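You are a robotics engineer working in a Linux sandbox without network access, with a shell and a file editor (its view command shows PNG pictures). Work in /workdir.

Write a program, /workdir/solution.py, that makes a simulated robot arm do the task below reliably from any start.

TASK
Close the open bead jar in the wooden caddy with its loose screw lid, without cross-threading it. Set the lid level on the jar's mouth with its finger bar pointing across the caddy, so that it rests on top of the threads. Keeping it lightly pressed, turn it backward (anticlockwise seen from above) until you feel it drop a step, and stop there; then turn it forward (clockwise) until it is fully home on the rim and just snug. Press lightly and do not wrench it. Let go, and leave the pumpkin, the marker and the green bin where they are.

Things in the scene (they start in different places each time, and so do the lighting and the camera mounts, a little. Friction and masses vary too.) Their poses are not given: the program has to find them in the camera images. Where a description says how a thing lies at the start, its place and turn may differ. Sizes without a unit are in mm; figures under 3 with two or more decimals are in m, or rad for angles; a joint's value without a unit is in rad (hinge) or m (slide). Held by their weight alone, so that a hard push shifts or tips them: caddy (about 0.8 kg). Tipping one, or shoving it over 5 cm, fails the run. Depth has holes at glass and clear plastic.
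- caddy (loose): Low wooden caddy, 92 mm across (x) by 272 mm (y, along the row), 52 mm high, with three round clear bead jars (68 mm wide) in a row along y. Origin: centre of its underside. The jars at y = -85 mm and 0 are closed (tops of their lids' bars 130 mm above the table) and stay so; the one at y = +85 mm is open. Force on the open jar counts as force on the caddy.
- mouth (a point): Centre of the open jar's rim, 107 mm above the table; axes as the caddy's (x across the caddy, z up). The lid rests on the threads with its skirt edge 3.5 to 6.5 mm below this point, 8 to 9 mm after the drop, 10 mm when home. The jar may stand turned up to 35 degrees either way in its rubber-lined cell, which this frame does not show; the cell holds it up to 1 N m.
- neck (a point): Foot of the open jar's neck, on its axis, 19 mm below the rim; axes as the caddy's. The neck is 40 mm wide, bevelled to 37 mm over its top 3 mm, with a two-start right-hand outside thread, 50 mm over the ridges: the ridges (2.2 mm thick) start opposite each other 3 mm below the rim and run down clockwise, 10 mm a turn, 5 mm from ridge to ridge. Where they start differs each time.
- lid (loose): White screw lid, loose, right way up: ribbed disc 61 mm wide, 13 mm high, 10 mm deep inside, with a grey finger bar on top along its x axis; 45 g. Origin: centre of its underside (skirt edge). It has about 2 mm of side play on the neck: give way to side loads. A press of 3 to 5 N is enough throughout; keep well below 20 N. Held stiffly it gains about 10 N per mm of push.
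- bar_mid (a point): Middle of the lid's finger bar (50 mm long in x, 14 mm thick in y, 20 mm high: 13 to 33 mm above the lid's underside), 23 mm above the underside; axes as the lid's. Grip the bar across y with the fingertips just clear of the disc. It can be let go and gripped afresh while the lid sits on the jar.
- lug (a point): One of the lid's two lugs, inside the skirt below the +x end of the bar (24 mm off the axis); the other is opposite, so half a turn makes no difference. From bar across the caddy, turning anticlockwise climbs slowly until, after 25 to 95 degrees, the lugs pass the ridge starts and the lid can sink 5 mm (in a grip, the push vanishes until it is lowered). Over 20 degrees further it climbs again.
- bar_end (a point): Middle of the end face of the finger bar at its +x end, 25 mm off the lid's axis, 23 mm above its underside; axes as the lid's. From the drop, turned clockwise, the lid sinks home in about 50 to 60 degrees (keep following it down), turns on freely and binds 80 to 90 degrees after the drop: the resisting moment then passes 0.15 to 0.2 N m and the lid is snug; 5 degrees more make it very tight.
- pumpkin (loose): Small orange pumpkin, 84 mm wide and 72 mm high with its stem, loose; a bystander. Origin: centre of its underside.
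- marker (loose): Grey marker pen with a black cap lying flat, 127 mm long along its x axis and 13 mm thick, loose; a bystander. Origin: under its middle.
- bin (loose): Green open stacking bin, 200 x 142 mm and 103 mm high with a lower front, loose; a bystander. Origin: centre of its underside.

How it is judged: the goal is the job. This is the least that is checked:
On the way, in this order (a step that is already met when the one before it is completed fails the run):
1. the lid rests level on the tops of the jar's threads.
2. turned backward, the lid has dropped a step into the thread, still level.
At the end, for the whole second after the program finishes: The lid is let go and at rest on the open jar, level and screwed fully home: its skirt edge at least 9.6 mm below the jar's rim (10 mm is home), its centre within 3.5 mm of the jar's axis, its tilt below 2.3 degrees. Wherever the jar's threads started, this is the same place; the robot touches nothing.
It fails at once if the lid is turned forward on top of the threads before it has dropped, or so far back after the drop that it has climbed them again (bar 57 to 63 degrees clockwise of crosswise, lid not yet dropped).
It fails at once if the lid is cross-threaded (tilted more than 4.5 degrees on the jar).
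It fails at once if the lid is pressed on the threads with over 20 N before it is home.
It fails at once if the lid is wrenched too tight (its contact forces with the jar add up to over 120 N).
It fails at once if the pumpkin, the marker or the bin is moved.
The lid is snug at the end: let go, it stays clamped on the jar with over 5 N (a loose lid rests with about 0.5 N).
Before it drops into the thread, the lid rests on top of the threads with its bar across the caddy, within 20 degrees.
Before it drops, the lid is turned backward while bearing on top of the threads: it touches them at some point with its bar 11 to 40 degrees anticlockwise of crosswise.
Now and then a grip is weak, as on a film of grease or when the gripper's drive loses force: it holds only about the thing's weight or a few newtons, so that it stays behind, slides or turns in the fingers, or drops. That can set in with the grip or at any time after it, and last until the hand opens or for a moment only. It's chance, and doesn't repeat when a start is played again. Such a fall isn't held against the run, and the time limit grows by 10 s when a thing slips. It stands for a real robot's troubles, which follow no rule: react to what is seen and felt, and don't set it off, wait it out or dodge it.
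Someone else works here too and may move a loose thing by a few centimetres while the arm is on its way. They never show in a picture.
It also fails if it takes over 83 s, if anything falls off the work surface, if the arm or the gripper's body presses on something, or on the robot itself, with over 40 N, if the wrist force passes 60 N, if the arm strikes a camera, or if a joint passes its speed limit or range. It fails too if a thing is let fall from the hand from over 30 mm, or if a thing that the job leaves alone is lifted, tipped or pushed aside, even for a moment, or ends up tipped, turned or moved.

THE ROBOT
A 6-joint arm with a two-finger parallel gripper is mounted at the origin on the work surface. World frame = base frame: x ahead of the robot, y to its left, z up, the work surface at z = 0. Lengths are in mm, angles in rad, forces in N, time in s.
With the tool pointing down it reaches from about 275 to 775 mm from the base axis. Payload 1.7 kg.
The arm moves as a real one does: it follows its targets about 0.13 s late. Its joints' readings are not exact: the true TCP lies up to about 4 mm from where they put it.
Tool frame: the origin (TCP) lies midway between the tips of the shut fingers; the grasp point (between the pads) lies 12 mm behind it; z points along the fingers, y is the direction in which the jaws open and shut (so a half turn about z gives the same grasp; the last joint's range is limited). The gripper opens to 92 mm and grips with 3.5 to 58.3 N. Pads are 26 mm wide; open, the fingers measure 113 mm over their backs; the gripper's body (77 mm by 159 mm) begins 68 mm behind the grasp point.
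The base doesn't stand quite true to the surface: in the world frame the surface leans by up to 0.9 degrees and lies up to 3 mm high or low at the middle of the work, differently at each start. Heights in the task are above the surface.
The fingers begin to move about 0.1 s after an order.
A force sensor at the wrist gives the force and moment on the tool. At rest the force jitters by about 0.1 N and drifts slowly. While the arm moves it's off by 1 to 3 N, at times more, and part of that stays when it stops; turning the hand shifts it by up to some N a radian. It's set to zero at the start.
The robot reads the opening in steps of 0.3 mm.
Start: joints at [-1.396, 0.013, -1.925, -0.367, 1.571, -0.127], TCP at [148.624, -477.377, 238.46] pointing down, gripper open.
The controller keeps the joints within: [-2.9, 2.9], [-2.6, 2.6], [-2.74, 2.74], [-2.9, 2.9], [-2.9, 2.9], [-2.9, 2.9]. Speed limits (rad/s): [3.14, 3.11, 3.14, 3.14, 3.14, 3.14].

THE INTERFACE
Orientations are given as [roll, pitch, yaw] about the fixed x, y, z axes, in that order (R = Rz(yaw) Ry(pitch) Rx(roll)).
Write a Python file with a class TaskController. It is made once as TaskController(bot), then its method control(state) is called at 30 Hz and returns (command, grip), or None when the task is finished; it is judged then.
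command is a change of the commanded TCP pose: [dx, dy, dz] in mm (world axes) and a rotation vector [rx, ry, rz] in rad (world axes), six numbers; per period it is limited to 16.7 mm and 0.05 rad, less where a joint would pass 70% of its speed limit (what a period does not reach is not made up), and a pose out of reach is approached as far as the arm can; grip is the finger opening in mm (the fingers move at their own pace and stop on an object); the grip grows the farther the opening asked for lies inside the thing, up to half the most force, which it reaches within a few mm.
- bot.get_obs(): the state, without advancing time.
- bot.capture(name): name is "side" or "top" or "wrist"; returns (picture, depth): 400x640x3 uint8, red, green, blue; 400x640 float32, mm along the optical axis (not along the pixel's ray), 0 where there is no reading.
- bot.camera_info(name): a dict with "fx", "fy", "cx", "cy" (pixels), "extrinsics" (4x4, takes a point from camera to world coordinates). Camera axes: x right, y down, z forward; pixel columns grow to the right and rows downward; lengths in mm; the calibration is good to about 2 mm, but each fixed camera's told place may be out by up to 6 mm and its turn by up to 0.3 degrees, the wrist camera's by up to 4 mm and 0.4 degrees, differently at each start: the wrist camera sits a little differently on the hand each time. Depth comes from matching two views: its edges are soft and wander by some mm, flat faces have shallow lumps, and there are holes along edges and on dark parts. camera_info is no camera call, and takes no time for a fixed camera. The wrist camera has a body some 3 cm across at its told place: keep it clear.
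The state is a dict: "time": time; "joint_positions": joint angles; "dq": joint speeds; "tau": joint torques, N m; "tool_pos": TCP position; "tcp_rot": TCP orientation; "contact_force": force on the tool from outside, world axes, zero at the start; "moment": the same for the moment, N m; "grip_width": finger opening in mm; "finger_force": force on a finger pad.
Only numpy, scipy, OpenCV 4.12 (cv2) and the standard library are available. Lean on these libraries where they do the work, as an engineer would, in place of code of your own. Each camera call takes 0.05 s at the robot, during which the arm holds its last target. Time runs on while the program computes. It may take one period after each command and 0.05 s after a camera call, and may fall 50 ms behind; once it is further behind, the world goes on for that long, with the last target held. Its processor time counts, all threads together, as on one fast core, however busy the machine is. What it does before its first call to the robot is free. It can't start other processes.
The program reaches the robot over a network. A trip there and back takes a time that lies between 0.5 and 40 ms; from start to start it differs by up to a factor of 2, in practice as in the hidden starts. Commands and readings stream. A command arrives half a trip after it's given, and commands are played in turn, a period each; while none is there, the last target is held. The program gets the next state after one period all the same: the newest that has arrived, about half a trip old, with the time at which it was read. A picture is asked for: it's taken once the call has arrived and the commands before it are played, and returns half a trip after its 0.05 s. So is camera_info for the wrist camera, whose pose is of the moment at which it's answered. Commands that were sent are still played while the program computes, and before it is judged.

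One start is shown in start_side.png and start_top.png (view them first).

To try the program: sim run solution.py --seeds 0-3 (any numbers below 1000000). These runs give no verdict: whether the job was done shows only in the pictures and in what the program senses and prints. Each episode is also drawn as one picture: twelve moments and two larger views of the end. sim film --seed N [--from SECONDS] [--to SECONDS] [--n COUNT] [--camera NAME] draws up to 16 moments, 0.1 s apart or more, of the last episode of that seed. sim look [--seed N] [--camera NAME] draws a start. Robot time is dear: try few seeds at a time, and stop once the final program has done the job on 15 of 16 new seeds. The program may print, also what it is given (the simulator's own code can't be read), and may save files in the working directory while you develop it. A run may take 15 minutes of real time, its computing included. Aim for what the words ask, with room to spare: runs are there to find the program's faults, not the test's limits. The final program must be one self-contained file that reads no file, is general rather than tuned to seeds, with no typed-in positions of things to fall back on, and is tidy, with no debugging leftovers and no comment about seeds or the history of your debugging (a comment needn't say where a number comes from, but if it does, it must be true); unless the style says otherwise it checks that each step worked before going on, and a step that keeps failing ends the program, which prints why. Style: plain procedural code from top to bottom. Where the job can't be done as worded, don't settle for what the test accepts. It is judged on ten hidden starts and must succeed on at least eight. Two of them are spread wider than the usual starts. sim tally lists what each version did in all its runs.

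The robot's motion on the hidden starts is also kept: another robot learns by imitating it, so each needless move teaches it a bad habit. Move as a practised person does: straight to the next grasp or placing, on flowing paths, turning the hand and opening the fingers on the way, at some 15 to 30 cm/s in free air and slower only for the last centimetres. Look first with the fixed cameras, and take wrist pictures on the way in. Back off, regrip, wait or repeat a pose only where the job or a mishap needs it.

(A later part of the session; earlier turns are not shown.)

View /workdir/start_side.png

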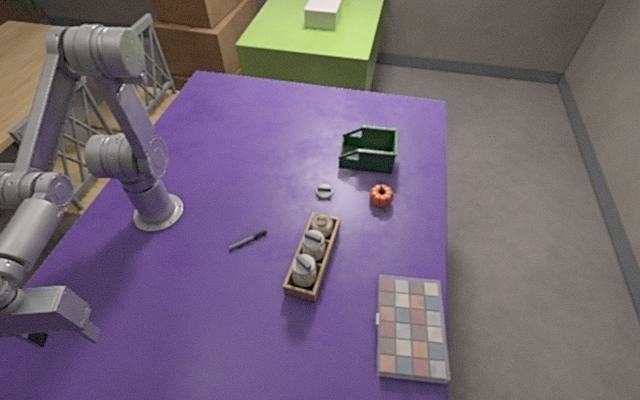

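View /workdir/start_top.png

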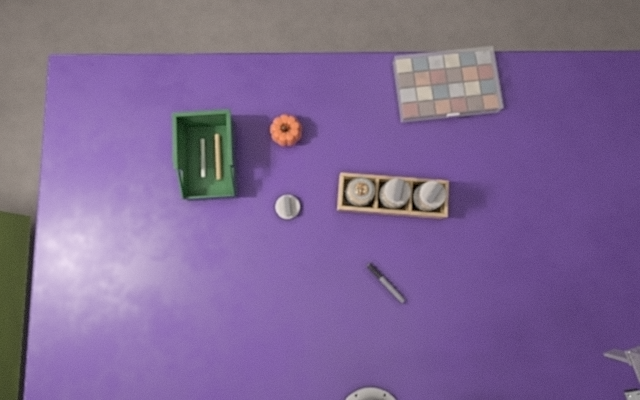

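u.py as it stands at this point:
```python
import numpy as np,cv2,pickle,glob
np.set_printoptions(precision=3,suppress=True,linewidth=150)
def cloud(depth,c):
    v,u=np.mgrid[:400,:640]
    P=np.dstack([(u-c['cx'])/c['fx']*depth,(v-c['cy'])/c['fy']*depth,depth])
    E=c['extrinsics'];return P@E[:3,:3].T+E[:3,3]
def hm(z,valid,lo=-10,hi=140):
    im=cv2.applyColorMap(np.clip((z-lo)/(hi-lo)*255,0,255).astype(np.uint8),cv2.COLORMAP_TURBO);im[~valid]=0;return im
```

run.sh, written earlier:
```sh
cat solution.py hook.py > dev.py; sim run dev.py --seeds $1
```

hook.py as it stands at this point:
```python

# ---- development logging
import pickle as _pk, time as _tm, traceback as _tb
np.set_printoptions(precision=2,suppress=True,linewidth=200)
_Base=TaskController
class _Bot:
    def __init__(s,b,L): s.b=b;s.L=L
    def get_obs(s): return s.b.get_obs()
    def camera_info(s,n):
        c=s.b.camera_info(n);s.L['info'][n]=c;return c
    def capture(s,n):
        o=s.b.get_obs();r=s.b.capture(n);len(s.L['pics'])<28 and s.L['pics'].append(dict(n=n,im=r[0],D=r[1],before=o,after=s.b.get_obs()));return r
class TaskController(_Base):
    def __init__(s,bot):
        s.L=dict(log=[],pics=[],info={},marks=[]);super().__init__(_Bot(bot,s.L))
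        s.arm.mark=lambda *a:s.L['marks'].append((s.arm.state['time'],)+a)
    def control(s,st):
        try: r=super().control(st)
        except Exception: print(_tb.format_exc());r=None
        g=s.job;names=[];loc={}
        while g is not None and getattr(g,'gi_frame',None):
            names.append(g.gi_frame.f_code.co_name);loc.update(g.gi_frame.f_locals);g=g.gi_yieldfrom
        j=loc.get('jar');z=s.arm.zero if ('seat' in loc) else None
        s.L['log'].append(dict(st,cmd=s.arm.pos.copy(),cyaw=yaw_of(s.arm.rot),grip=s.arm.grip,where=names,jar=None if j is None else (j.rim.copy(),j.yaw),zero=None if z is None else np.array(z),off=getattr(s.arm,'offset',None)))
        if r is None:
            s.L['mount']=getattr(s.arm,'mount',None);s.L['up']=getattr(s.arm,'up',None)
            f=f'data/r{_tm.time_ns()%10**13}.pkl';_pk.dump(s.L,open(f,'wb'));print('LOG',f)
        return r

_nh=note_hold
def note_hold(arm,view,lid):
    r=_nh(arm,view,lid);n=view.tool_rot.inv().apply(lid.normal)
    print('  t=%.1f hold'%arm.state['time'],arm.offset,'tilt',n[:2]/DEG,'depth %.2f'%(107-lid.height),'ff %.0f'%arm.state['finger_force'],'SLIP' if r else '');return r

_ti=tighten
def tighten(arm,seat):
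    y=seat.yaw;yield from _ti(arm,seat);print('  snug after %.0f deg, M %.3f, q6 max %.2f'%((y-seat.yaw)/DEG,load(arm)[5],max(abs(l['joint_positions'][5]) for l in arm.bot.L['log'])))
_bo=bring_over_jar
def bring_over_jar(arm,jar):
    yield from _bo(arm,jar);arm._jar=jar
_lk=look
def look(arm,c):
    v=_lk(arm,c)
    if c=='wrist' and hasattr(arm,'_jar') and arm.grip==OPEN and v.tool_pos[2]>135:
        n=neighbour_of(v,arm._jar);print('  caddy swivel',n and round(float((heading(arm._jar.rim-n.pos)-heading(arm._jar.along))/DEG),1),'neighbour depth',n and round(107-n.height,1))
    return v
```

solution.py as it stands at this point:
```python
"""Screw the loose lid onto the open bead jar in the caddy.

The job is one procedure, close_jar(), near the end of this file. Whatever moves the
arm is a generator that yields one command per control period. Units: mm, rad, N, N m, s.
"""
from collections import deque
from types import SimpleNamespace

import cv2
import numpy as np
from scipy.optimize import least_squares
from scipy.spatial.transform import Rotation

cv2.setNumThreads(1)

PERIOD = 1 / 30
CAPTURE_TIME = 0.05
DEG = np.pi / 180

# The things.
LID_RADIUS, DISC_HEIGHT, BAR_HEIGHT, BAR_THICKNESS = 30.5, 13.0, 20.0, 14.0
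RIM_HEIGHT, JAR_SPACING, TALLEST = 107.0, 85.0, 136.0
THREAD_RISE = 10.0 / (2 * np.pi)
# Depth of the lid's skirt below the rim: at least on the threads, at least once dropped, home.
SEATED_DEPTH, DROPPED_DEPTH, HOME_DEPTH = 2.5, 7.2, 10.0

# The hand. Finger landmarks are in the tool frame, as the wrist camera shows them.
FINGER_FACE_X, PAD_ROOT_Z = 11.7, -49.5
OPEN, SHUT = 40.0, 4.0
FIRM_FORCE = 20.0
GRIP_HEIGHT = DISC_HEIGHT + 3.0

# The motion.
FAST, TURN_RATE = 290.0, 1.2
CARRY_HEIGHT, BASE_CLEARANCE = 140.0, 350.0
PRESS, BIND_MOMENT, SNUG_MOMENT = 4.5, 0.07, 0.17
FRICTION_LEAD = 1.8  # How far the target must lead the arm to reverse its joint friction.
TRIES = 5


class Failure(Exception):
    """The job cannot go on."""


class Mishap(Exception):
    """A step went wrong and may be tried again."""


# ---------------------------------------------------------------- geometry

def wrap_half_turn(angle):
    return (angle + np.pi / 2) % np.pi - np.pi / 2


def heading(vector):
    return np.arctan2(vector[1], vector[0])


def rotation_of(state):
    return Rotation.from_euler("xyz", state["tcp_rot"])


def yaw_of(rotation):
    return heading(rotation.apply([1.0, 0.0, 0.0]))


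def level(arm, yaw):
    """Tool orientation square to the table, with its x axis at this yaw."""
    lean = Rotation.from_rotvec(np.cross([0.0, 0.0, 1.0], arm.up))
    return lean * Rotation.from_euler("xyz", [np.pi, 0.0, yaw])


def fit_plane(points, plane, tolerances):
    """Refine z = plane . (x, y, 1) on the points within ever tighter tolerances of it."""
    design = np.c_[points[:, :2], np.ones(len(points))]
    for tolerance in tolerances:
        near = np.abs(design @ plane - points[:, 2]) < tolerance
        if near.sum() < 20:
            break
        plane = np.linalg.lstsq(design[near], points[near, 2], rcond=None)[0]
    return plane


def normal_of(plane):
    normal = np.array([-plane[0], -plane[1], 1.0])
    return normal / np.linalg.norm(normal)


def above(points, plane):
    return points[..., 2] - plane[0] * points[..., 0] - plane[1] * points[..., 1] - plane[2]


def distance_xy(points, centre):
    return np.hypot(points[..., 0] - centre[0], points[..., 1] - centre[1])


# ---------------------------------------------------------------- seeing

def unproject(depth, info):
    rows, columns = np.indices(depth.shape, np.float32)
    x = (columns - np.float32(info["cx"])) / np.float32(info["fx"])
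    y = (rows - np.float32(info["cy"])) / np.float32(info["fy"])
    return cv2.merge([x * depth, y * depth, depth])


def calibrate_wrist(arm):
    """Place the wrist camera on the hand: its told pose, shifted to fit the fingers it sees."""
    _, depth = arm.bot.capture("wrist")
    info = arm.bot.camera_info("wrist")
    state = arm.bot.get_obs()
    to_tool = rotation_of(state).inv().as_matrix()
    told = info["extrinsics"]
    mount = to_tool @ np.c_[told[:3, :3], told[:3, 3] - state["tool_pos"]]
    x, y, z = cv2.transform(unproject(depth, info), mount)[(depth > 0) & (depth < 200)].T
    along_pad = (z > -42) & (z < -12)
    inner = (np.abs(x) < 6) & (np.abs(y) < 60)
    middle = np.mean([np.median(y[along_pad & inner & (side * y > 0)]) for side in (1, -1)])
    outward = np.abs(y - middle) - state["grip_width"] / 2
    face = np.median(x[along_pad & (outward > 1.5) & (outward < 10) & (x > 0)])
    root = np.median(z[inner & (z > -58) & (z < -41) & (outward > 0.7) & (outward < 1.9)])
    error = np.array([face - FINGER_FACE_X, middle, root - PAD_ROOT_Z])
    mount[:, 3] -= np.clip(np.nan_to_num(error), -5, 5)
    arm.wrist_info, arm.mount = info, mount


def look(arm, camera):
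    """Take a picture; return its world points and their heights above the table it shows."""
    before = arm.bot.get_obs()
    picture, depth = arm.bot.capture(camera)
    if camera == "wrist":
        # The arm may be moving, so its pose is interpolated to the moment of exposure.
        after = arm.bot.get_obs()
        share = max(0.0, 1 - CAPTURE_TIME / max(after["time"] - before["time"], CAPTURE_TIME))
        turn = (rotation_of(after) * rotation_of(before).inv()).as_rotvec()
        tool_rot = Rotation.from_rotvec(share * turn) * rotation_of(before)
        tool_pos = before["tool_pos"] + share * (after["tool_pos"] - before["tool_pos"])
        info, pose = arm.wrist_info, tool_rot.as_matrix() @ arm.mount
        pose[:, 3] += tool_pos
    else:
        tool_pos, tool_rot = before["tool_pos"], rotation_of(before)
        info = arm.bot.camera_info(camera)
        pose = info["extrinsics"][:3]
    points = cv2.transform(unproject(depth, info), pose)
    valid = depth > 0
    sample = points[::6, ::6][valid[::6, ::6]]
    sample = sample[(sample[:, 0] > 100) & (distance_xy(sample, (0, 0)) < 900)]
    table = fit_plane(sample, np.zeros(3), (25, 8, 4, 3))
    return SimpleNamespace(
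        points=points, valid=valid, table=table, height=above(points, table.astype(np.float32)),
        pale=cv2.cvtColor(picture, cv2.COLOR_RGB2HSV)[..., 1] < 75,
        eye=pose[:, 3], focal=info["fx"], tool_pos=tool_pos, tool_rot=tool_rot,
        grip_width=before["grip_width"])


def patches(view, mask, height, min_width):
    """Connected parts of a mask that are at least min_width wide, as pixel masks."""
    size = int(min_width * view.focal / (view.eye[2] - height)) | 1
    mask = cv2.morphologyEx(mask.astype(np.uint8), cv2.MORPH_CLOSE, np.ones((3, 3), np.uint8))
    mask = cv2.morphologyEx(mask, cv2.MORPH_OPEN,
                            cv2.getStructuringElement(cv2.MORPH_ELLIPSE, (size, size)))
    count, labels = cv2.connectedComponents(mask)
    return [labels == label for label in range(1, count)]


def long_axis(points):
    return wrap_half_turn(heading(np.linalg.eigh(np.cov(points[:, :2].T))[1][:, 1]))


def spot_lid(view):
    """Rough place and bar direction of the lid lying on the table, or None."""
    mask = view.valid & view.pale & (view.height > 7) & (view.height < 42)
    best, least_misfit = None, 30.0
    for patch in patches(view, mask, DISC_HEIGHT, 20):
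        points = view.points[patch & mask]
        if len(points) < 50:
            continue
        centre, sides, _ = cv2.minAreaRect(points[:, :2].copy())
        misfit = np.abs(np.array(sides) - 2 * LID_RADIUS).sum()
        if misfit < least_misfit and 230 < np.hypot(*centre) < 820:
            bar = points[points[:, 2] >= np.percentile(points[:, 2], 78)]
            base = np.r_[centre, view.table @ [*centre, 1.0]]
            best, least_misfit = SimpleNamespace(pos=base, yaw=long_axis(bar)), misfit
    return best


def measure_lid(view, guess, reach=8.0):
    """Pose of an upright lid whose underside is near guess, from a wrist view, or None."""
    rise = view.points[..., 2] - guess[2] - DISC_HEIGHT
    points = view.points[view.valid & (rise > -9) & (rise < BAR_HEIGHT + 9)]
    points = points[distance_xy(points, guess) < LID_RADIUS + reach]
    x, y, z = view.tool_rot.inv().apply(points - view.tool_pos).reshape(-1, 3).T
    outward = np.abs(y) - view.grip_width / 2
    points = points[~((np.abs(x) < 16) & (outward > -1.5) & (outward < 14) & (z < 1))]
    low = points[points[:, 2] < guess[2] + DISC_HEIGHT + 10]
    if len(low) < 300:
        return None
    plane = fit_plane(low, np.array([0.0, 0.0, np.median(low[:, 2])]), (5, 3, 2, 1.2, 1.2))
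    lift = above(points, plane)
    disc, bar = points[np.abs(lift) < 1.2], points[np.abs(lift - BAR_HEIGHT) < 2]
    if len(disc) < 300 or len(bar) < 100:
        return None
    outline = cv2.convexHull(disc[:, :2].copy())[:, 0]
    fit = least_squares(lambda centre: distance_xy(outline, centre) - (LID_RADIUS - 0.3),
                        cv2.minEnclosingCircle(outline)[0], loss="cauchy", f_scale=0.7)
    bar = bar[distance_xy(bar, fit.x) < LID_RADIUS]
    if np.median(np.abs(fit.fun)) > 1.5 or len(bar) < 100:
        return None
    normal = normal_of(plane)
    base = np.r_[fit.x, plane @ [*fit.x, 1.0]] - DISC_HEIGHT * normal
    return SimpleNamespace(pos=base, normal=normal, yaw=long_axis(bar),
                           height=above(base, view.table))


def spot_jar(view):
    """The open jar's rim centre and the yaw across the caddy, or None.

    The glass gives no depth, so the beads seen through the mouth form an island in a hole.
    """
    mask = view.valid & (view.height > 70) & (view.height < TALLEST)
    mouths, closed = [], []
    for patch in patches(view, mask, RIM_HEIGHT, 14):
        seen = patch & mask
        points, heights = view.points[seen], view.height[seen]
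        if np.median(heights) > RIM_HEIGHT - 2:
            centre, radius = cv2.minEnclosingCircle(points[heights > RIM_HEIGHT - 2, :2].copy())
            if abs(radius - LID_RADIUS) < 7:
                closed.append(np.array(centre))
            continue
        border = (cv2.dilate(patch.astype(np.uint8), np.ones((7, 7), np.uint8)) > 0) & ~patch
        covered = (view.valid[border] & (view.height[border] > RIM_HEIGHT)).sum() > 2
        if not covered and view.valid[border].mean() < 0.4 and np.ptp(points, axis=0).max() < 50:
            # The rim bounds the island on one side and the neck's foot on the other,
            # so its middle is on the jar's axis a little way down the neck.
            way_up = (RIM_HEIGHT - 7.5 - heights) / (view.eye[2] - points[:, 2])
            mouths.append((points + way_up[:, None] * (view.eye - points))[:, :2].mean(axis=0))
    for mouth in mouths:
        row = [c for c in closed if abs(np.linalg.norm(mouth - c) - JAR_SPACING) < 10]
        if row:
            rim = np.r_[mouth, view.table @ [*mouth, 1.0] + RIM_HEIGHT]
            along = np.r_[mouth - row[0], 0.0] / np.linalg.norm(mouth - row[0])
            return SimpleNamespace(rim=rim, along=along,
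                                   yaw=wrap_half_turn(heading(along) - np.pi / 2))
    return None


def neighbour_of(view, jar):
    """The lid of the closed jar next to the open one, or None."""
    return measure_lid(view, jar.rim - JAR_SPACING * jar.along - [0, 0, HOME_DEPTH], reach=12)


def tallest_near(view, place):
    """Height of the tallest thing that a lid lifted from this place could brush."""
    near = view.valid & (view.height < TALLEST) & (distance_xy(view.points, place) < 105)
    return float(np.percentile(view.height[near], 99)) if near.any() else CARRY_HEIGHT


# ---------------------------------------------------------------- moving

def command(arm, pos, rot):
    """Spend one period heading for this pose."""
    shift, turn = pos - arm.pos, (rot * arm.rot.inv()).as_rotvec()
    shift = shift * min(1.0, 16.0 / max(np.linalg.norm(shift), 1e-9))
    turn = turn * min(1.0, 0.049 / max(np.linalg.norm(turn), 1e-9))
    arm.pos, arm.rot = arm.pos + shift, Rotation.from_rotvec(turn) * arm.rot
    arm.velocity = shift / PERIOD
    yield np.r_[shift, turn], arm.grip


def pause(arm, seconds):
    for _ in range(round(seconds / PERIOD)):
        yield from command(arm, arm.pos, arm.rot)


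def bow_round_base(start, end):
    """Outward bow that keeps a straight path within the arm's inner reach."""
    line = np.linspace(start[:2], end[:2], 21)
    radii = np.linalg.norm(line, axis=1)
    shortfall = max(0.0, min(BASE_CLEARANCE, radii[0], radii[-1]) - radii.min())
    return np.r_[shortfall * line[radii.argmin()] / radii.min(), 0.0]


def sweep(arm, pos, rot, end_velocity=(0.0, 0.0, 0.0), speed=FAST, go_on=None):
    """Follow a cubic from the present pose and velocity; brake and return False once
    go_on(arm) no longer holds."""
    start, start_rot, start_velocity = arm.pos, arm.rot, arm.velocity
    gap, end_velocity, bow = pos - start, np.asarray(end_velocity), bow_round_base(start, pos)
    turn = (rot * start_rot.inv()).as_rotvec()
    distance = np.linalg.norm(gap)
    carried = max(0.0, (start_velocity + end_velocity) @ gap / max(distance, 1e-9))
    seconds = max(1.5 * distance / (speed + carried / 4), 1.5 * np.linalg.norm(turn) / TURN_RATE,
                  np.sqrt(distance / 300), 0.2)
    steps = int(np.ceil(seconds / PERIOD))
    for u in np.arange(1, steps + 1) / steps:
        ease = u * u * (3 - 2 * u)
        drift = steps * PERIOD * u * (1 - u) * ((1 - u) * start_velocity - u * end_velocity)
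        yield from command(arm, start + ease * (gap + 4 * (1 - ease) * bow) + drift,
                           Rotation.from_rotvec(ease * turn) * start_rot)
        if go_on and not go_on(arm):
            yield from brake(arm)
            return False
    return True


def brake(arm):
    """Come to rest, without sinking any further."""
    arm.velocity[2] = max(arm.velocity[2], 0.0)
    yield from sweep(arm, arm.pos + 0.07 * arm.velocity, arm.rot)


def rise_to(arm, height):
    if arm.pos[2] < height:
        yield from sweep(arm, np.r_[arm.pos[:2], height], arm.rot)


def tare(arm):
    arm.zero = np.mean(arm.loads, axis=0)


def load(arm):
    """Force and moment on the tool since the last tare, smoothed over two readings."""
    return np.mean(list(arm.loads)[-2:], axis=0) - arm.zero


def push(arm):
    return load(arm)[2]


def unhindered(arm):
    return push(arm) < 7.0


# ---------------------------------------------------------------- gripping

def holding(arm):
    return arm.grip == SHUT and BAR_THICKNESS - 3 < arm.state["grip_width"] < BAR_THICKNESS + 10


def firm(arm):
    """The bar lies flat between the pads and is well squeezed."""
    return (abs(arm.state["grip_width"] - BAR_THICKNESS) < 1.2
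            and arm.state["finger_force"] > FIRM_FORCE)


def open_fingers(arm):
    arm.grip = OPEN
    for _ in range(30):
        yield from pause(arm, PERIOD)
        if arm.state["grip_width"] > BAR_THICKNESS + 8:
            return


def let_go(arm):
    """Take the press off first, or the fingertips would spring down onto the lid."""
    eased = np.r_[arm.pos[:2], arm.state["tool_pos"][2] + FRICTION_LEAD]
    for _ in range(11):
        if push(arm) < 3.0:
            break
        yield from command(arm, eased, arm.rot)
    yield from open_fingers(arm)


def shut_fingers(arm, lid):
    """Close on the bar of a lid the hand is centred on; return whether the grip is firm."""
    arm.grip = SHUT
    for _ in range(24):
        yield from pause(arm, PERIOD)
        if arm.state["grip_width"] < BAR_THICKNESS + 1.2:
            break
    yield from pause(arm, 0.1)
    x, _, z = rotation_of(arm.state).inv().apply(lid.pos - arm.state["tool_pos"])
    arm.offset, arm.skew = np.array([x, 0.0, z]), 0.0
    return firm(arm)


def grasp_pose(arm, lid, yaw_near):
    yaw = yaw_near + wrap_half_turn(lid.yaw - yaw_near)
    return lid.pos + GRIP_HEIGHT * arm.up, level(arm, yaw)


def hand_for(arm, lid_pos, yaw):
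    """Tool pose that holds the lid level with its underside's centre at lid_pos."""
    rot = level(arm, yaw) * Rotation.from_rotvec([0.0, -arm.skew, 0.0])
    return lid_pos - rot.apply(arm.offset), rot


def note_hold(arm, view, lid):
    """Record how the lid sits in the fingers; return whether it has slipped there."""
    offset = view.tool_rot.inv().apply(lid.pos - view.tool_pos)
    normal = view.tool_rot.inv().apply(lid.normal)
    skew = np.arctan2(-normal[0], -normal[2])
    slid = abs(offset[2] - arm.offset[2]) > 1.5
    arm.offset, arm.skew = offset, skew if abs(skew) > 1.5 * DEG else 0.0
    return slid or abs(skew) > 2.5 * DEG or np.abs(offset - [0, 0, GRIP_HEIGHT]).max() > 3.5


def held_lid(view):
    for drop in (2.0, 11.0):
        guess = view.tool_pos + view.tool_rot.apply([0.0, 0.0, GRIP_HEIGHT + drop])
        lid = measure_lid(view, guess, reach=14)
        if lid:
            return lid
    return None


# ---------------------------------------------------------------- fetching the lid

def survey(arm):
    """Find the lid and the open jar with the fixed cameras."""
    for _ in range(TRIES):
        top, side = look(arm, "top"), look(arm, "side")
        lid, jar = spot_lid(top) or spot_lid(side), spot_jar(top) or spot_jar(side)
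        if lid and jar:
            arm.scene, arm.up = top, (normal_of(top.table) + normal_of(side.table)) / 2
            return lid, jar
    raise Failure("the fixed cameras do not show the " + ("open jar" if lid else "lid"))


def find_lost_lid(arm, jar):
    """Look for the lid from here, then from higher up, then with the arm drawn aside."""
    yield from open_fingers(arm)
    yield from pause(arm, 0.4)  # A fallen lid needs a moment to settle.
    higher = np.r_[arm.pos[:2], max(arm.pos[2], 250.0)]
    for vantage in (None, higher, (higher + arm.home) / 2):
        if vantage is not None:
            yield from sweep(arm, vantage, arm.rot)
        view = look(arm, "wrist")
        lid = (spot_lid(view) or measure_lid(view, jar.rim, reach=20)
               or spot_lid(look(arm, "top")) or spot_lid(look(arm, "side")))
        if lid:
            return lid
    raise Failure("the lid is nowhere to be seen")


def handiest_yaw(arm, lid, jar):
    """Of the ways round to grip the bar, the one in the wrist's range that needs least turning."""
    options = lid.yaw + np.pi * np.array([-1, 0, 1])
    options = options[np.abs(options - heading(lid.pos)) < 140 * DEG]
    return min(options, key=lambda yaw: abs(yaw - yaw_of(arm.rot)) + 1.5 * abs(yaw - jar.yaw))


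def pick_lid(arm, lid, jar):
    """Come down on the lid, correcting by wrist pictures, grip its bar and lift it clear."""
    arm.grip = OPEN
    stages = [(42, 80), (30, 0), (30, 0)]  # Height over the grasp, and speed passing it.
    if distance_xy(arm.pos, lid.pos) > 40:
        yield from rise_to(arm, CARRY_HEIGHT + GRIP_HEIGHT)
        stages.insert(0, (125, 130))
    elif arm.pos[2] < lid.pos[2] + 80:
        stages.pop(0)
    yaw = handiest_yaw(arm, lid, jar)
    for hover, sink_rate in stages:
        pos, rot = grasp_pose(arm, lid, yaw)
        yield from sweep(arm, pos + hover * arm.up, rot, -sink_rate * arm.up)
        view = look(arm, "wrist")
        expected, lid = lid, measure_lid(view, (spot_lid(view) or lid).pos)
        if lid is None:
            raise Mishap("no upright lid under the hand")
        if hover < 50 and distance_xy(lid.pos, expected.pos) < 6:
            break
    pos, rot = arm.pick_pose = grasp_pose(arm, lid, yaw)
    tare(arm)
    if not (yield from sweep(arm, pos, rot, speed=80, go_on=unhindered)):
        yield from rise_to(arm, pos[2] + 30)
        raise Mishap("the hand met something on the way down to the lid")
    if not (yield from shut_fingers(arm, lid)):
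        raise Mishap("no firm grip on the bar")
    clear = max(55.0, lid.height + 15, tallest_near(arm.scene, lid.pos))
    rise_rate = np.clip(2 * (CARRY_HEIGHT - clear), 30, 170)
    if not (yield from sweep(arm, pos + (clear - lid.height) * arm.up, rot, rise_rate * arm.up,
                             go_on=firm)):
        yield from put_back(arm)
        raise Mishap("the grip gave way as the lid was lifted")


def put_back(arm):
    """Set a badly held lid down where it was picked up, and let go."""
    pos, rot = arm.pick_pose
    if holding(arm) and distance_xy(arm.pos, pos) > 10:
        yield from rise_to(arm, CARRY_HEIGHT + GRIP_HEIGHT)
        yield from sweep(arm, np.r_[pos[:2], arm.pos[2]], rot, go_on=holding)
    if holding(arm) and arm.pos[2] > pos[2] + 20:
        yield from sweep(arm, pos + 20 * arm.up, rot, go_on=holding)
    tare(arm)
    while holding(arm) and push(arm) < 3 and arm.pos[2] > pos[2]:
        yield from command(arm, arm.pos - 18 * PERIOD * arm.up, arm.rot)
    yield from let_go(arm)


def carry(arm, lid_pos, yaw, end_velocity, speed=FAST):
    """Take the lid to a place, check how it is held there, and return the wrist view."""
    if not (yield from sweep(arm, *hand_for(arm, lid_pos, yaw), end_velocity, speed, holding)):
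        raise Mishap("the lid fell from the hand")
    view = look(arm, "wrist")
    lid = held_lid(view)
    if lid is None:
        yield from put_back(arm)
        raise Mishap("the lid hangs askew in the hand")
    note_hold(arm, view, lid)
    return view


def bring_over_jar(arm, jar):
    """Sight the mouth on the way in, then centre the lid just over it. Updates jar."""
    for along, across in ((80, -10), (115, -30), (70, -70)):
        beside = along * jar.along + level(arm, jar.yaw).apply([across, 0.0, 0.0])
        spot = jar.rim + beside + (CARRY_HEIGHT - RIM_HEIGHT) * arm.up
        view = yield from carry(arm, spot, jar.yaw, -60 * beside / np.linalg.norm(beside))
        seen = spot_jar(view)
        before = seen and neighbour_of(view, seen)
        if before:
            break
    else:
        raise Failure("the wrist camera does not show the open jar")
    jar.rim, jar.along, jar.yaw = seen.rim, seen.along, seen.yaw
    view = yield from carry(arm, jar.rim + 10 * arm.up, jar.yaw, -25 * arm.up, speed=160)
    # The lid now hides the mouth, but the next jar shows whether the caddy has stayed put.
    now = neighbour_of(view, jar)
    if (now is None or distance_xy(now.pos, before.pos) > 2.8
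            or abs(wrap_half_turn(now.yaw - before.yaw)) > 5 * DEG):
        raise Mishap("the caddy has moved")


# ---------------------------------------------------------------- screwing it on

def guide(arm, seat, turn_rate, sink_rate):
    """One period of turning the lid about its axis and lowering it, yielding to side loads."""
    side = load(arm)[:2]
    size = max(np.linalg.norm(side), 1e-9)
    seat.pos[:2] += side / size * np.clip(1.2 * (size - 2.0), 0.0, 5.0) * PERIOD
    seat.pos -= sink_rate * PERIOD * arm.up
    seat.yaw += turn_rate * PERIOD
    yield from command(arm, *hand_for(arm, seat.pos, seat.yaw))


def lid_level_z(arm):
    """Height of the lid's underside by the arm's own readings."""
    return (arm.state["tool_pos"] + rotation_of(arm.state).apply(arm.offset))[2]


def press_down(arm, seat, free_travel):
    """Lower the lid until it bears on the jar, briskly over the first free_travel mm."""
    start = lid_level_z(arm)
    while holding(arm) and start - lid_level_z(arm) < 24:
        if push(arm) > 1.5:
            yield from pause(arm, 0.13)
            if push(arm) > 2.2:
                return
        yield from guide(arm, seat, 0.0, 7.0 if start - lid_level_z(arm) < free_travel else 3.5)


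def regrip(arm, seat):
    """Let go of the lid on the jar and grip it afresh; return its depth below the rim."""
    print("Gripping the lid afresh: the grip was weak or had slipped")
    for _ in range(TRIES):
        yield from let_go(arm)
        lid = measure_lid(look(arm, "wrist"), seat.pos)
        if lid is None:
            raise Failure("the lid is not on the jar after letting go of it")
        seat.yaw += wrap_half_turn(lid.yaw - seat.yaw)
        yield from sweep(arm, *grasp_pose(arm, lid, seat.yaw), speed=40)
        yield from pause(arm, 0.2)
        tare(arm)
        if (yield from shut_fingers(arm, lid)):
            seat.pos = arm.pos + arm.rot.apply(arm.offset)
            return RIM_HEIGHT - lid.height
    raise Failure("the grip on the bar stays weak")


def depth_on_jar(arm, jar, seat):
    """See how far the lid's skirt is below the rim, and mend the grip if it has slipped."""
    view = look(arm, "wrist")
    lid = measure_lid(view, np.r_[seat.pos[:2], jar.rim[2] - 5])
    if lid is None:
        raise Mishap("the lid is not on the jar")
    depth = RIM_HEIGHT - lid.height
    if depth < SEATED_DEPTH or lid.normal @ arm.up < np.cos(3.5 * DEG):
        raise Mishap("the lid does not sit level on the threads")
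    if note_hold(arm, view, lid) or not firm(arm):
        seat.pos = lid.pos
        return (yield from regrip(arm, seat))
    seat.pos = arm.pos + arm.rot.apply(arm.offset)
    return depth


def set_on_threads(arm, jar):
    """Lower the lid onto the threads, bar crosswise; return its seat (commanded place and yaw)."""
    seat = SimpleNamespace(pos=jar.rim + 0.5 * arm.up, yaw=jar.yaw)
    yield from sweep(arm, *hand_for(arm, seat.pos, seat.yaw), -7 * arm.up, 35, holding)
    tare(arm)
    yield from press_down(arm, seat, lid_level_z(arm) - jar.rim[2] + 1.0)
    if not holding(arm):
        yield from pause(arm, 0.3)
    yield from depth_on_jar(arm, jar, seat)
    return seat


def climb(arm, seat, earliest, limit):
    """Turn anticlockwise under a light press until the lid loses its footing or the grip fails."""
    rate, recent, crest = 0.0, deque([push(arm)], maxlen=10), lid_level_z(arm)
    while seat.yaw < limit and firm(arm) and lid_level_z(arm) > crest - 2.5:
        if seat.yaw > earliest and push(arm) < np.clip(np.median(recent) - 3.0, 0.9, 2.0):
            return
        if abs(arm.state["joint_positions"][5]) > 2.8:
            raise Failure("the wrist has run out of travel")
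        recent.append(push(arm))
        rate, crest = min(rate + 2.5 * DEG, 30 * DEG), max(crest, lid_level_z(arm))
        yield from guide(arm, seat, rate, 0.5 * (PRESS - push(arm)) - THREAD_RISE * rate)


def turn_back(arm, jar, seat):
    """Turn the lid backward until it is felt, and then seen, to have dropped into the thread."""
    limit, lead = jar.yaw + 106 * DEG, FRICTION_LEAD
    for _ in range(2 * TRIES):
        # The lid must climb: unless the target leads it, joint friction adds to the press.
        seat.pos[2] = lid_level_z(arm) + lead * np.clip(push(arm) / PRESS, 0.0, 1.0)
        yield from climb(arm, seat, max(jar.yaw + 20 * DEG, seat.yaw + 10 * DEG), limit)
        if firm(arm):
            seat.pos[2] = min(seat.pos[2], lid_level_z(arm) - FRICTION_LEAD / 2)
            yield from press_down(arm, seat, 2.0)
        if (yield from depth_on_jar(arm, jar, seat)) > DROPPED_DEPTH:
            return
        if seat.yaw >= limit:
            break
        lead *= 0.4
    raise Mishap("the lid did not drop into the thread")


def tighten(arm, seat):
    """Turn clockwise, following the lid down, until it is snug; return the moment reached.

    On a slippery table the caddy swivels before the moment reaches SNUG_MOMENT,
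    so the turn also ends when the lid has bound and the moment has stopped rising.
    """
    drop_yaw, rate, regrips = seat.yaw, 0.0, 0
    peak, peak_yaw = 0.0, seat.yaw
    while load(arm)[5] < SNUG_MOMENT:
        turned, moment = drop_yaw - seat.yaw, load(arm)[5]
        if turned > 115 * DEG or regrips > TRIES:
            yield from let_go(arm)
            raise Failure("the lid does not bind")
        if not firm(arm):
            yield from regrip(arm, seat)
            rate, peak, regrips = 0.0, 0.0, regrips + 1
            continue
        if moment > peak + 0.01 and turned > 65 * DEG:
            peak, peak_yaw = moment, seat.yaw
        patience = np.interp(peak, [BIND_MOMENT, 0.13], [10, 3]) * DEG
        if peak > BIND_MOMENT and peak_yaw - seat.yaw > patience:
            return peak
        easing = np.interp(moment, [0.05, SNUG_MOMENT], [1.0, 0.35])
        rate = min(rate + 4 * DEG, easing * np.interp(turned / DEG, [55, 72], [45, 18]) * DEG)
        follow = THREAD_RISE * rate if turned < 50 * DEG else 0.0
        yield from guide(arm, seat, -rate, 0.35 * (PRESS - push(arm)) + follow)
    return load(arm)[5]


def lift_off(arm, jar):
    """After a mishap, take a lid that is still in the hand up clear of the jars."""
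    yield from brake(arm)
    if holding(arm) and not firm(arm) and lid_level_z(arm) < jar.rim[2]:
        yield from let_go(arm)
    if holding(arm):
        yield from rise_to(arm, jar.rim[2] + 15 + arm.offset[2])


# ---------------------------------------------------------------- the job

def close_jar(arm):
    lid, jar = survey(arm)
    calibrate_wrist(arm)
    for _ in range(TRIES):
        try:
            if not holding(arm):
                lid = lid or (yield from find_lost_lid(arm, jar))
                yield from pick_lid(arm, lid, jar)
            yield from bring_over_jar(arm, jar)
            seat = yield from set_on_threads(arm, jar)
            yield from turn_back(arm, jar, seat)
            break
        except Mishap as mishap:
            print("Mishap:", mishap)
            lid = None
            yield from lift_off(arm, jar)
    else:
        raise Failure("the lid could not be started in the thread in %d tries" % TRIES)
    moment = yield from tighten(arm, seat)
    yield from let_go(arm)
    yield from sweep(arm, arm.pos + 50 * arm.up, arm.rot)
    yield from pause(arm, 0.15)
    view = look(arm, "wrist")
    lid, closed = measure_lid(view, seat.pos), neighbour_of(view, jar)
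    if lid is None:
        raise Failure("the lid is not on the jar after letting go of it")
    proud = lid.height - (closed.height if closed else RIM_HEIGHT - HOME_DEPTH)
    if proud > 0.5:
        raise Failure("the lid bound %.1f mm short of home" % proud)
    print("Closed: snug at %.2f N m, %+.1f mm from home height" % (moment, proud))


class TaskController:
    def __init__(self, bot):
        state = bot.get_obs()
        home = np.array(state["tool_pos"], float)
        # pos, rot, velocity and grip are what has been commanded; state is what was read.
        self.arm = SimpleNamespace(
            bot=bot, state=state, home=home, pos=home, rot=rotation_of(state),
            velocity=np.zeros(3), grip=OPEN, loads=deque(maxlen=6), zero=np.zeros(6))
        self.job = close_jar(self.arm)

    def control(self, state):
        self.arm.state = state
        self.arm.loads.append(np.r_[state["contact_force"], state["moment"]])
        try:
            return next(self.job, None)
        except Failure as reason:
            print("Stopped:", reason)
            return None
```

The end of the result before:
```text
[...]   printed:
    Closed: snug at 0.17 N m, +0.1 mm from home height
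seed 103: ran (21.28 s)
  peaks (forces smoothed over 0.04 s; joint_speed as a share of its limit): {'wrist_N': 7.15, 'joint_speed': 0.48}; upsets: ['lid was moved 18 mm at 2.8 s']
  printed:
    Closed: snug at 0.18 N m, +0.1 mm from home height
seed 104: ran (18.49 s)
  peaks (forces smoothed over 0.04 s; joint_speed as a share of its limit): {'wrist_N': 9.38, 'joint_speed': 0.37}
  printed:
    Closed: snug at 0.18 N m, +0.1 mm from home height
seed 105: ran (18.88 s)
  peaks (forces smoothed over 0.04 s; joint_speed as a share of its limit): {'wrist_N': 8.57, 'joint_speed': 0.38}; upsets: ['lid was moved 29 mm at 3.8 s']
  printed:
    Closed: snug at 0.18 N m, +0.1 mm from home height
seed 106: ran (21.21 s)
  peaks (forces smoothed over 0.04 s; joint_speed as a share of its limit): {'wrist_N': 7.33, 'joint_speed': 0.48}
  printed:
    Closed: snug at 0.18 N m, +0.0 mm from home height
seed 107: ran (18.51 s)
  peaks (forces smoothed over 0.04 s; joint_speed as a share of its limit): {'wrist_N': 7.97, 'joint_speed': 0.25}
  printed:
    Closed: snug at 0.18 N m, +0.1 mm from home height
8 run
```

```bash
cd /workdir; python3 - <<'E'
s=open('solution.py').read()
s=s.replace("if peak > BIND_MOMENT and peak_yaw - seat.yaw > patience:","if turned > 90 * DEG and peak > BIND_MOMENT and peak_yaw - seat.yaw > patience:")
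s=s.replace('''    so the turn also ends when the lid has bound and the moment has stopped rising.
''','''    so past the angle at which the lid binds, the turn also ends if the moment stops rising.
''')
s=s.replace('''        seat.pos = lid.pos
        return (yield from regrip''','''        seat.pos = lid.pos
        return (yield from regrip''')
open('solution.py','w').write(s)
E
sim run solution.py --seeds 200-207 | tee f1 | grep -v -e drawn -e printed
```

```text
seed 200: ran (20.11 s)
  peaks (forces smoothed over 0.04 s; joint_speed as a share of its limit): {'wrist_N': 12.14, 'joint_speed': 0.25}
    Gripping the lid afresh: the grip was weak or had slipped
    Closed: snug at 0.17 N m, +0.0 mm from home height
seed 201: ran (21.54 s)
  peaks (forces smoothed over 0.04 s; joint_speed as a share of its limit): {'wrist_N': 7.11, 'joint_speed': 0.42}
    Closed: snug at 0.17 N m, +0.1 mm from home height
seed 202: ran (18.7 s)
  peaks (forces smoothed over 0.04 s; joint_speed as a share of its limit): {'wrist_N': 7.49, 'joint_speed': 0.48}
    Closed: snug at 0.18 N m, +0.1 mm from home height
seed 203: ran (19.94 s)
  peaks (forces smoothed over 0.04 s; joint_speed as a share of its limit): {'wrist_N': 8.46, 'joint_speed': 0.27}; upsets: ['lid was moved 23 mm at 4.5 s']
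    Closed: snug at 0.17 N m, +0.1 mm from home height
seed 204: ran (18.5 s)
  peaks (forces smoothed over 0.04 s; joint_speed as a share of its limit): {'wrist_N': 8.73, 'joint_speed': 0.45}
    Closed: snug at 0.17 N m, +0.0 mm from home height
seed 205: ran (28.77 s)
  peaks (forces smoothed over 0.04 s; joint_speed as a share of its limit): {'wrist_N': 8.4, 'joint_speed': 0.25}; upsets: ['lid was moved 21 mm at 3.5 s']
    Mishap: the grip gave way as the lid was lifted
    Mishap: the grip gave way as the lid was lifted
    Mishap: the grip gave way as the lid was lifted
    Closed: snug at 0.17 N m, +0.1 mm from home height
seed 206: ran (21.53 s)
  peaks (forces smoothed over 0.04 s; joint_speed as a share of its limit): {'wrist_N': 7.69, 'joint_speed': 0.44}; upsets: ['lid was moved 22 mm at 4.0 s']
    Closed: snug at 0.18 N m, +0.1 mm from home height
seed 207: ran (31.8 s)
  peaks (forces smoothed over 0.04 s; joint_speed as a share of its limit): {'wrist_N': 12.81, 'joint_speed': 0.54}; upsets: ['lid was moved 16 mm at 3.7 s']
    Mishap: the grip gave way as the lid was lifted
    Gripping the lid afresh: the grip was weak or had slipped
    Closed: snug at 0.17 N m, +0.1 mm from home height
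8 run
```

```bash
cd /workdir; sim film --seed 205 --from 5 --to 16 --n 16 --camera wrist; python3 - <<'E'
h=open('hook.py').read()
h=h.replace("y=seat.yaw;yield from _ti(arm,seat);print(","y=seat.yaw;m=yield from _ti(arm,seat);print(").replace("for l in arm.bot.L['log'])))\n","for l in arm.bot.L['log'])));return m\n")
open('hook.py','w').write(h)
E
bash run.sh 205; python3 - <<'E'
from u import *
L=pickle.load(open(sorted(glob.glob('data/r*'))[-1],'rb'))['log']
k=[s for s in L if 'pick_lid' in s['where'] and s['grip']<10]
for s in k[:60]:print('%.2f'%s['time'],s['where'][2:3],s['tool_pos'][2].round(1),round(s['grip_width'],2),round(s['finger_force'],1),s['contact_force'])
E
```

```text
picture: /workdir/pics/part_2_205.png
seed 205: ran (19.43 s)
  peaks (forces smoothed over 0.04 s; joint_speed as a share of its limit): {'wrist_N': 8.35, 'joint_speed': 0.25}; upsets: ['lid was moved 21 mm at 3.5 s']
  printed:
      t=7.5 hold [ 0.4   0.23 16.38] tilt [0.05 0.1 ] depth -37.01 ff 29 
      t=8.4 hold [ 0.39  0.53 16.43] tilt [ 0.1  -0.09] depth -13.83 ff 29 
      t=10.3 hold [ 0.33  0.22 16.36] tilt [0.17 0.03] depth 4.78 ff 29 
      t=13.8 hold [ 0.31  0.53 16.44] tilt [0.07 0.02] depth 7.99 ff 29 
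      snug after 91 deg, M 0.178, q6 max 1.34
      caddy swivel 1.3 neighbour depth 9.8
    Closed: snug at 0.18 N m, +0.1 mm from home height
    LOG data/r6206203767731.pkl
seed 205 drawn, picture: /workdir/pics/film_44_205.png
1 run
5.43 ['shut_fingers'] 21.5 40.07 0.0 [0.262 0.165 0.026]
5.47 ['shut_fingers'] 20.4 40.07 0.0 [ 0.214  0.144 -0.19 ]
5.50 ['shut_fingers'] 19.7 40.07 0.0 [0.108 0.081 0.34 ]
5.53 ['shut_fingers'] 19.2 40.07 0.0 [ 0.049 -0.159  0.083]
5.57 ['shut_fingers'] 19.0 37.97 0.0 [ 0.174 -0.145 -0.261]
5.60 ['shut_fingers'] 19.0 32.59 0.0 [ 0.154 -0.108  0.242]
5.63 ['shut_fingers'] 19.1 25.41 0.0 [0.267 0.175 0.104]
5.67 ['shut_fingers'] 19.2 17.34 0.0 [ 0.359 -0.06   0.111]
5.70 ['shut_fingers'] 19.2 13.75 29.1 [ 0.291 -0.209  0.124]
5.73 ['shut_fingers'] 19.2 13.75 29.1 [ 0.291 -0.073 -0.185]
5.77 ['shut_fingers'] 19.2 13.75 29.1 [ 0.149 -0.158  0.101]
5.80 ['sweep'] 19.2 13.75 29.1 [ 0.326  0.083 -0.197]
5.83 ['sweep'] 19.2 13.75 29.1 [ 0.116 -0.213 -0.045]
5.87 ['sweep'] 19.2 13.75 29.1 [ 0.073 -0.034 -0.143]
5.90 ['sweep'] 19.2 13.75 29.1 [ 0.376 -0.146 -0.042]
5.93 ['sweep'] 19.2 13.75 29.1 [ 0.376 -0.109 -0.2  ]
5.97 ['sweep'] 19.4 13.75 29.1 [ 0.333 -0.271 -0.452]
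6.00 ['sweep'] 20.1 13.75 29.1 [ 0.116 -0.305 -1.197]
6.03 ['sweep'] 21.8 13.75 29.1 [-0.447  0.238 -1.068]
6.07 ['sweep'] 24.8 13.75 29.1 [-0.264 -0.606 -1.131]
6.10 ['sweep'] 29.1 13.75 29.1 [ 0.04   0.049 -1.341]
6.13 ['sweep'] 34.1 13.75 29.1 [ 0.144 -0.598 -1.129]
6.17 ['sweep'] 39.6 13.75 29.1 [ 0.253  0.156 -1.22 ]
6.20 ['sweep'] 45.3 13.75 29.1 [ 0.233 -0.215 -0.149]
```

View /workdir/pics/part_2_205.png

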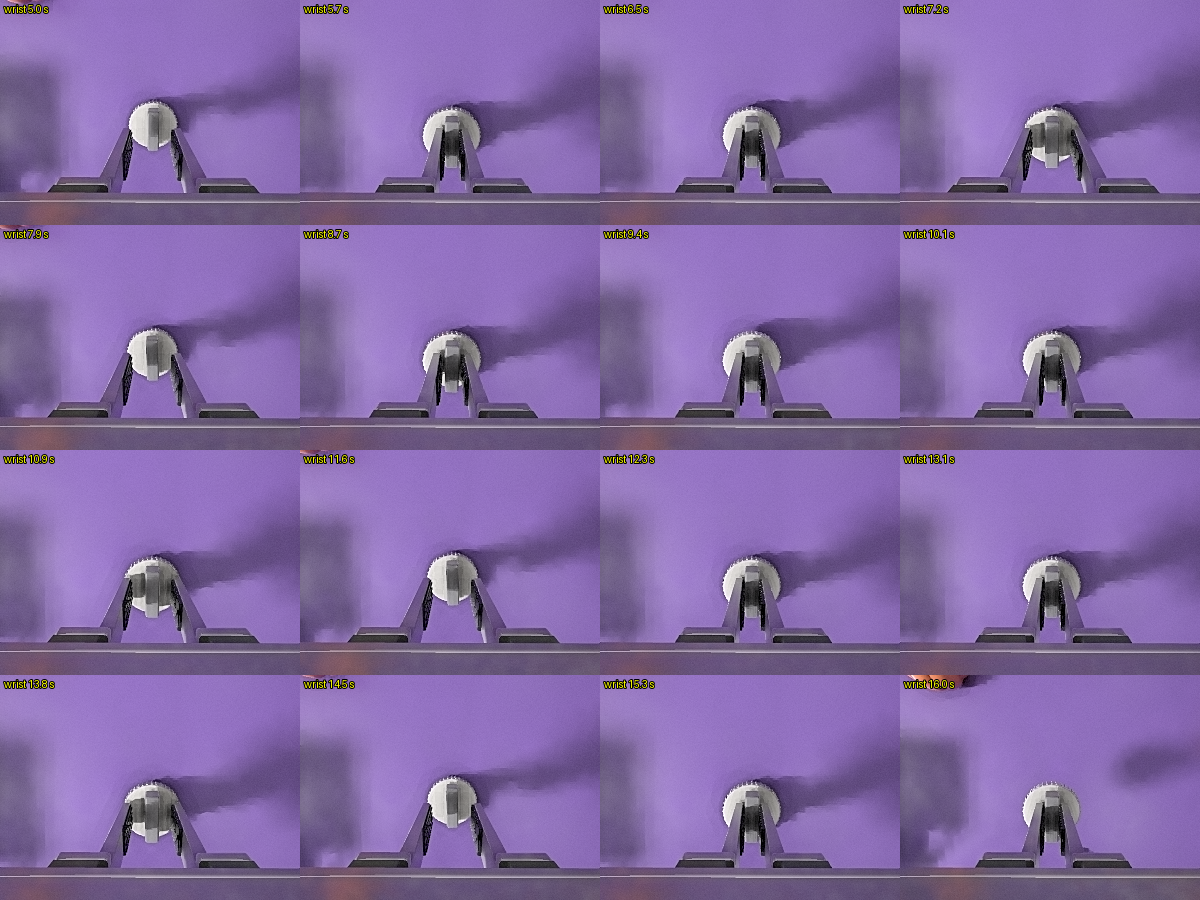

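```bash
cd /workdir; sim run solution.py --seeds 208-215 | tee f2 | grep -v -e drawn -e printed; sim tally; python3 - <<'E'
import cv2,numpy as np,glob,os
T=[]
for s in range(200,216):
    f=sorted(glob.glob(f'pics/film_*_{s}.png'),key=os.path.getmtime)[0];im=cv2.imread(f)
    t=np.hstack([cv2.resize(im[:225,:300],(240,180)),cv2.resize(im[450:675,900:],(240,180)),cv2.resize(im[675:,:600],(240,180))]);cv2.putText(t,str(s),(200,175),0,.5,(255,255,255));T.append(t)
cv2.imwrite('m.png',np.vstack([np.hstack(T[i:i+2]) for i in range(0,16,2)]))
E
```

View /workdir/m.png

```text
seed 208: ran (22.42 s)
  peaks (forces smoothed over 0.04 s; joint_speed as a share of its limit): {'wrist_N': 8.6, 'joint_speed': 0.26}
    Gripping the lid afresh: the grip was weak or had slipped
    Closed: snug at 0.17 N m, +0.1 mm from home height
seed 209: ran (19.13 s)
  peaks (forces smoothed over 0.04 s; joint_speed as a share of its limit): {'wrist_N': 9.65, 'joint_speed': 0.25}
    Closed: snug at 0.17 N m, +0.1 mm from home height
seed 210: ran (19.3 s)
  peaks (forces smoothed over 0.04 s; joint_speed as a share of its limit): {'wrist_N': 9.76, 'joint_speed': 0.25}; upsets: ['lid was moved 23 mm at 4.1 s']
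    Closed: snug at 0.16 N m, +0.1 mm from home height
seed 211: ran (20.1 s)
  peaks (forces smoothed over 0.04 s; joint_speed as a share of its limit): {'wrist_N': 8.58, 'joint_speed': 0.45}; upsets: ['lid was moved 22 mm at 3.8 s']
    Closed: snug at 0.17 N m, +0.1 mm from home height
seed 212: ran (19.26 s)
  peaks (forces smoothed over 0.04 s; joint_speed as a share of its limit): {'wrist_N': 7.75, 'joint_speed': 0.27}
    Closed: snug at 0.18 N m, +0.0 mm from home height
seed 213: ran (20.04 s)
  peaks (forces smoothed over 0.04 s; joint_speed as a share of its limit): {'wrist_N': 7.64, 'joint_speed': 0.27}
    Closed: snug at 0.17 N m, +0.1 mm from home height
seed 214: ran (20.94 s)
  peaks (forces smoothed over 0.04 s; joint_speed as a share of its limit): {'wrist_N': 8.07, 'joint_speed': 0.48}; upsets: ['lid was moved 24 mm at 3.8 s']
    Closed: snug at 0.18 N m, +0.1 mm from home height
seed 215: ran (21.27 s)
  peaks (forces smoothed over 0.04 s; joint_speed as a share of its limit): {'wrist_N': 8.95, 'joint_speed': 0.26}; upsets: ['lid was moved 25 mm at 2.8 s']
    Gripping the lid afresh: the grip was weak or had slipped
    Gripping the lid afresh: the grip was weak or had slipped
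    Closed: snug at 0.18 N m, +0.1 mm from home height
8 run
versions 1-1: 2 runs
version 2, probe2.py: 3 runs, on seeds 0-2; peak wrist force 9 N, highest fall 0 mm, largest shift of a thing to be left alone 0 mm
version 3, dev.py: 2 runs, on seeds 0-1; peak wrist force 14 N, highest fall 0 mm, largest shift of a thing to be left alone 0 mm
version 4, dev.py: 4 runs, on seeds 2-5; peak wrist force 14 N, highest fall 0 mm, largest shift of a thing to be left alone 0 mm
version 5, dev.py: 4 runs, on seeds 2-3,6-7; peak wrist force 11 N, highest fall 0 mm, largest shift of a thing to be left alone 0 mm
version 6, dev.py: 8 runs, on seeds 8-15; peak wrist force 12 N, highest fall 0 mm, largest shift of a thing to be left alone 0 mm
version 7, dB.py: 1 runs, on seeds 17; peak wrist force 9 N, highest fall 92 mm, largest shift of a thing to be left alone 0 mm
version 8, dA.py: 1 runs, on seeds 16; peak wrist force 11 N, highest fall 0 mm, largest shift of a thing to be left alone 0 mm
version 9, dC.py: 1 runs, on seeds 18; peak wrist force 11 N, highest fall 6 mm, largest shift of a thing to be left alone 0 mm
version 10, dD.py: 1 runs, on seeds 11; peak wrist force 7 N, highest fall 0 mm, largest shift of a thing to be left alone 0 mm
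version 11, solution.py: 8 runs, on seeds 100-107; peak wrist force 9 N, highest fall 0 mm, largest shift of a thing to be left alone 0 mm
version 12, solution.py as it stands: 16 runs, on seeds 200-215; peak wrist force 13 N, highest fall 0 mm, largest shift of a thing to be left alone 0 mm
version 13, dev.py: 1 runs, on seeds 205; peak wrist force 8 N, highest fall 0 mm, largest shift of a thing to be left alone 0 mm
```

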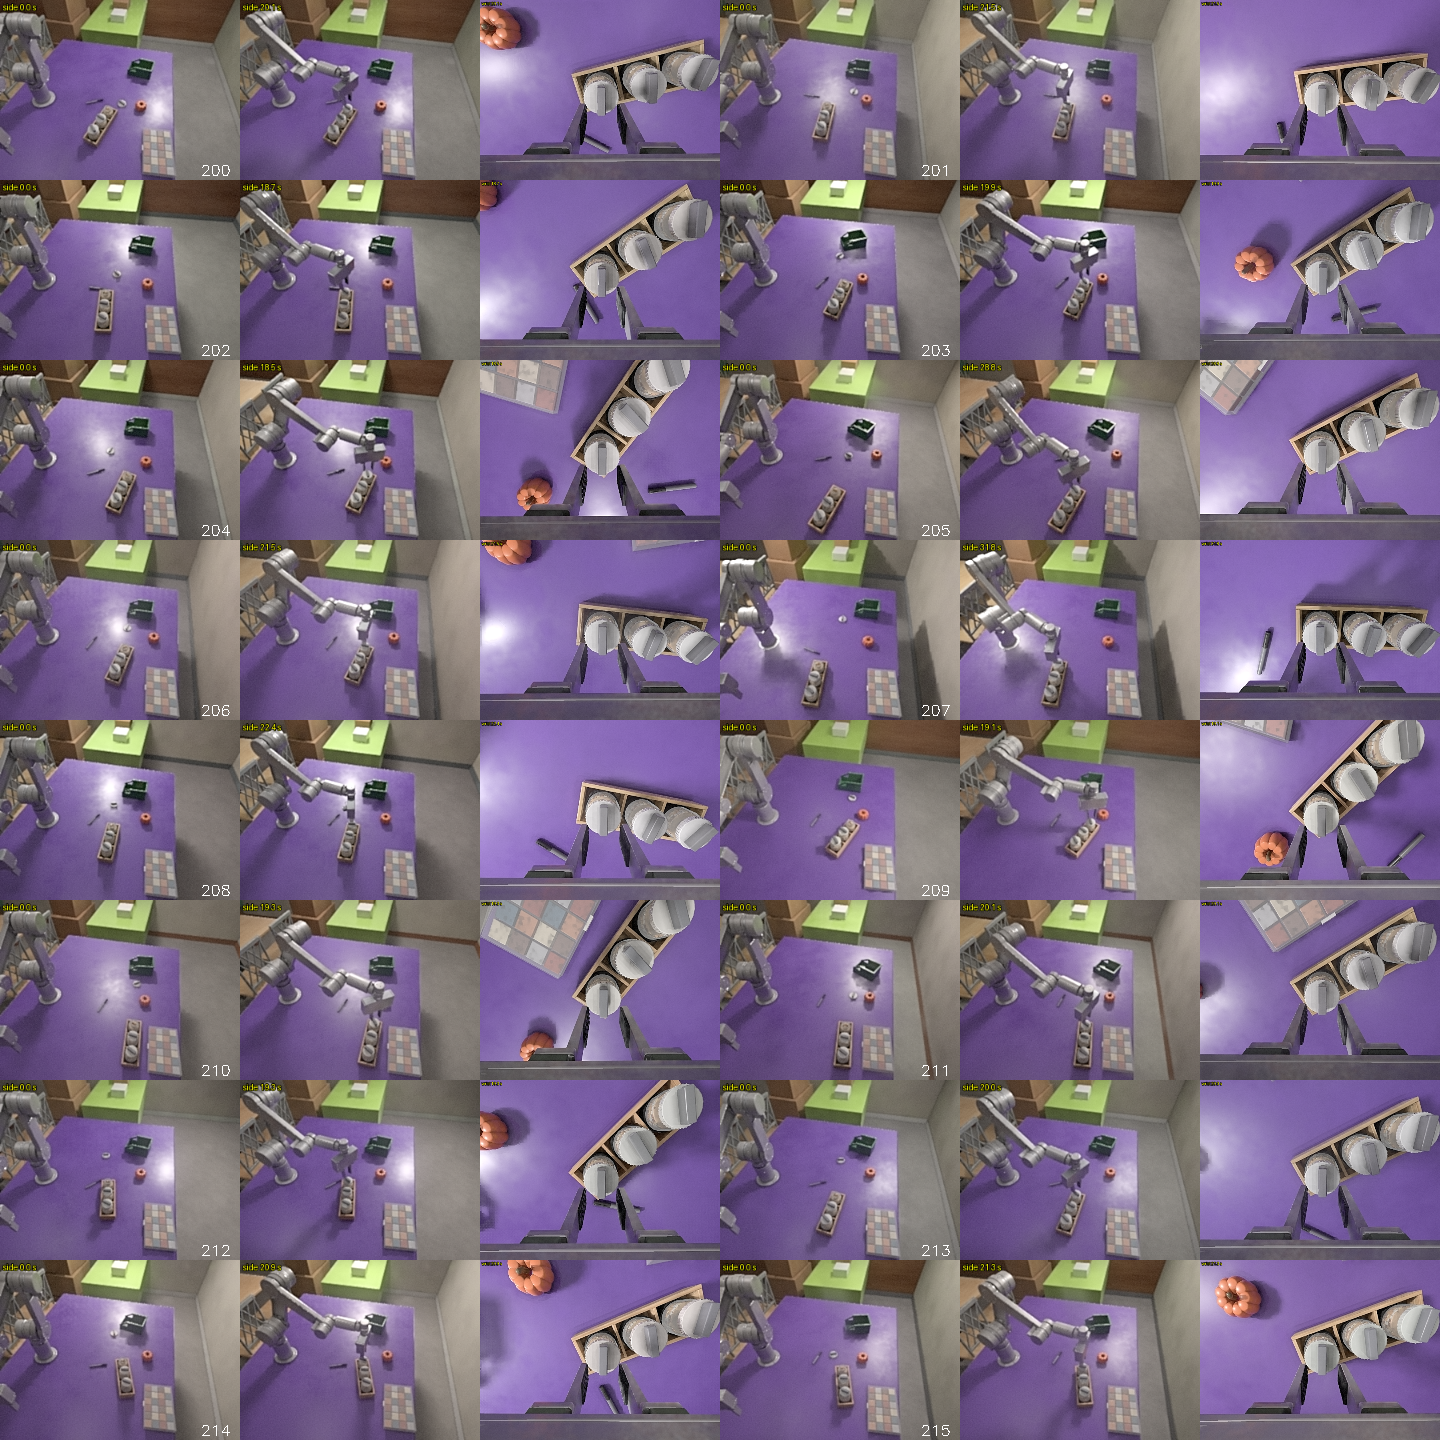

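```bash
cd /workdir; rm -rf data __pycache__ d[A-D].py dev.py hook.py inj.py probe*.py s2.py t*.py a.py p.py p2.py rp.py u.py v.py run.sh o[A-D] f1 f2 m.png m2.png; ls; python3 -B -c "import solution"; sim tally | grep stands
```

```text
pics
solution.py
start_side.png
start_top.png
version 12, solution.py as it stands: 16 runs, on seeds 200-215; peak wrist force 13 N, highest fall 0 mm, largest shift of a thing to be left alone 0 mm
```

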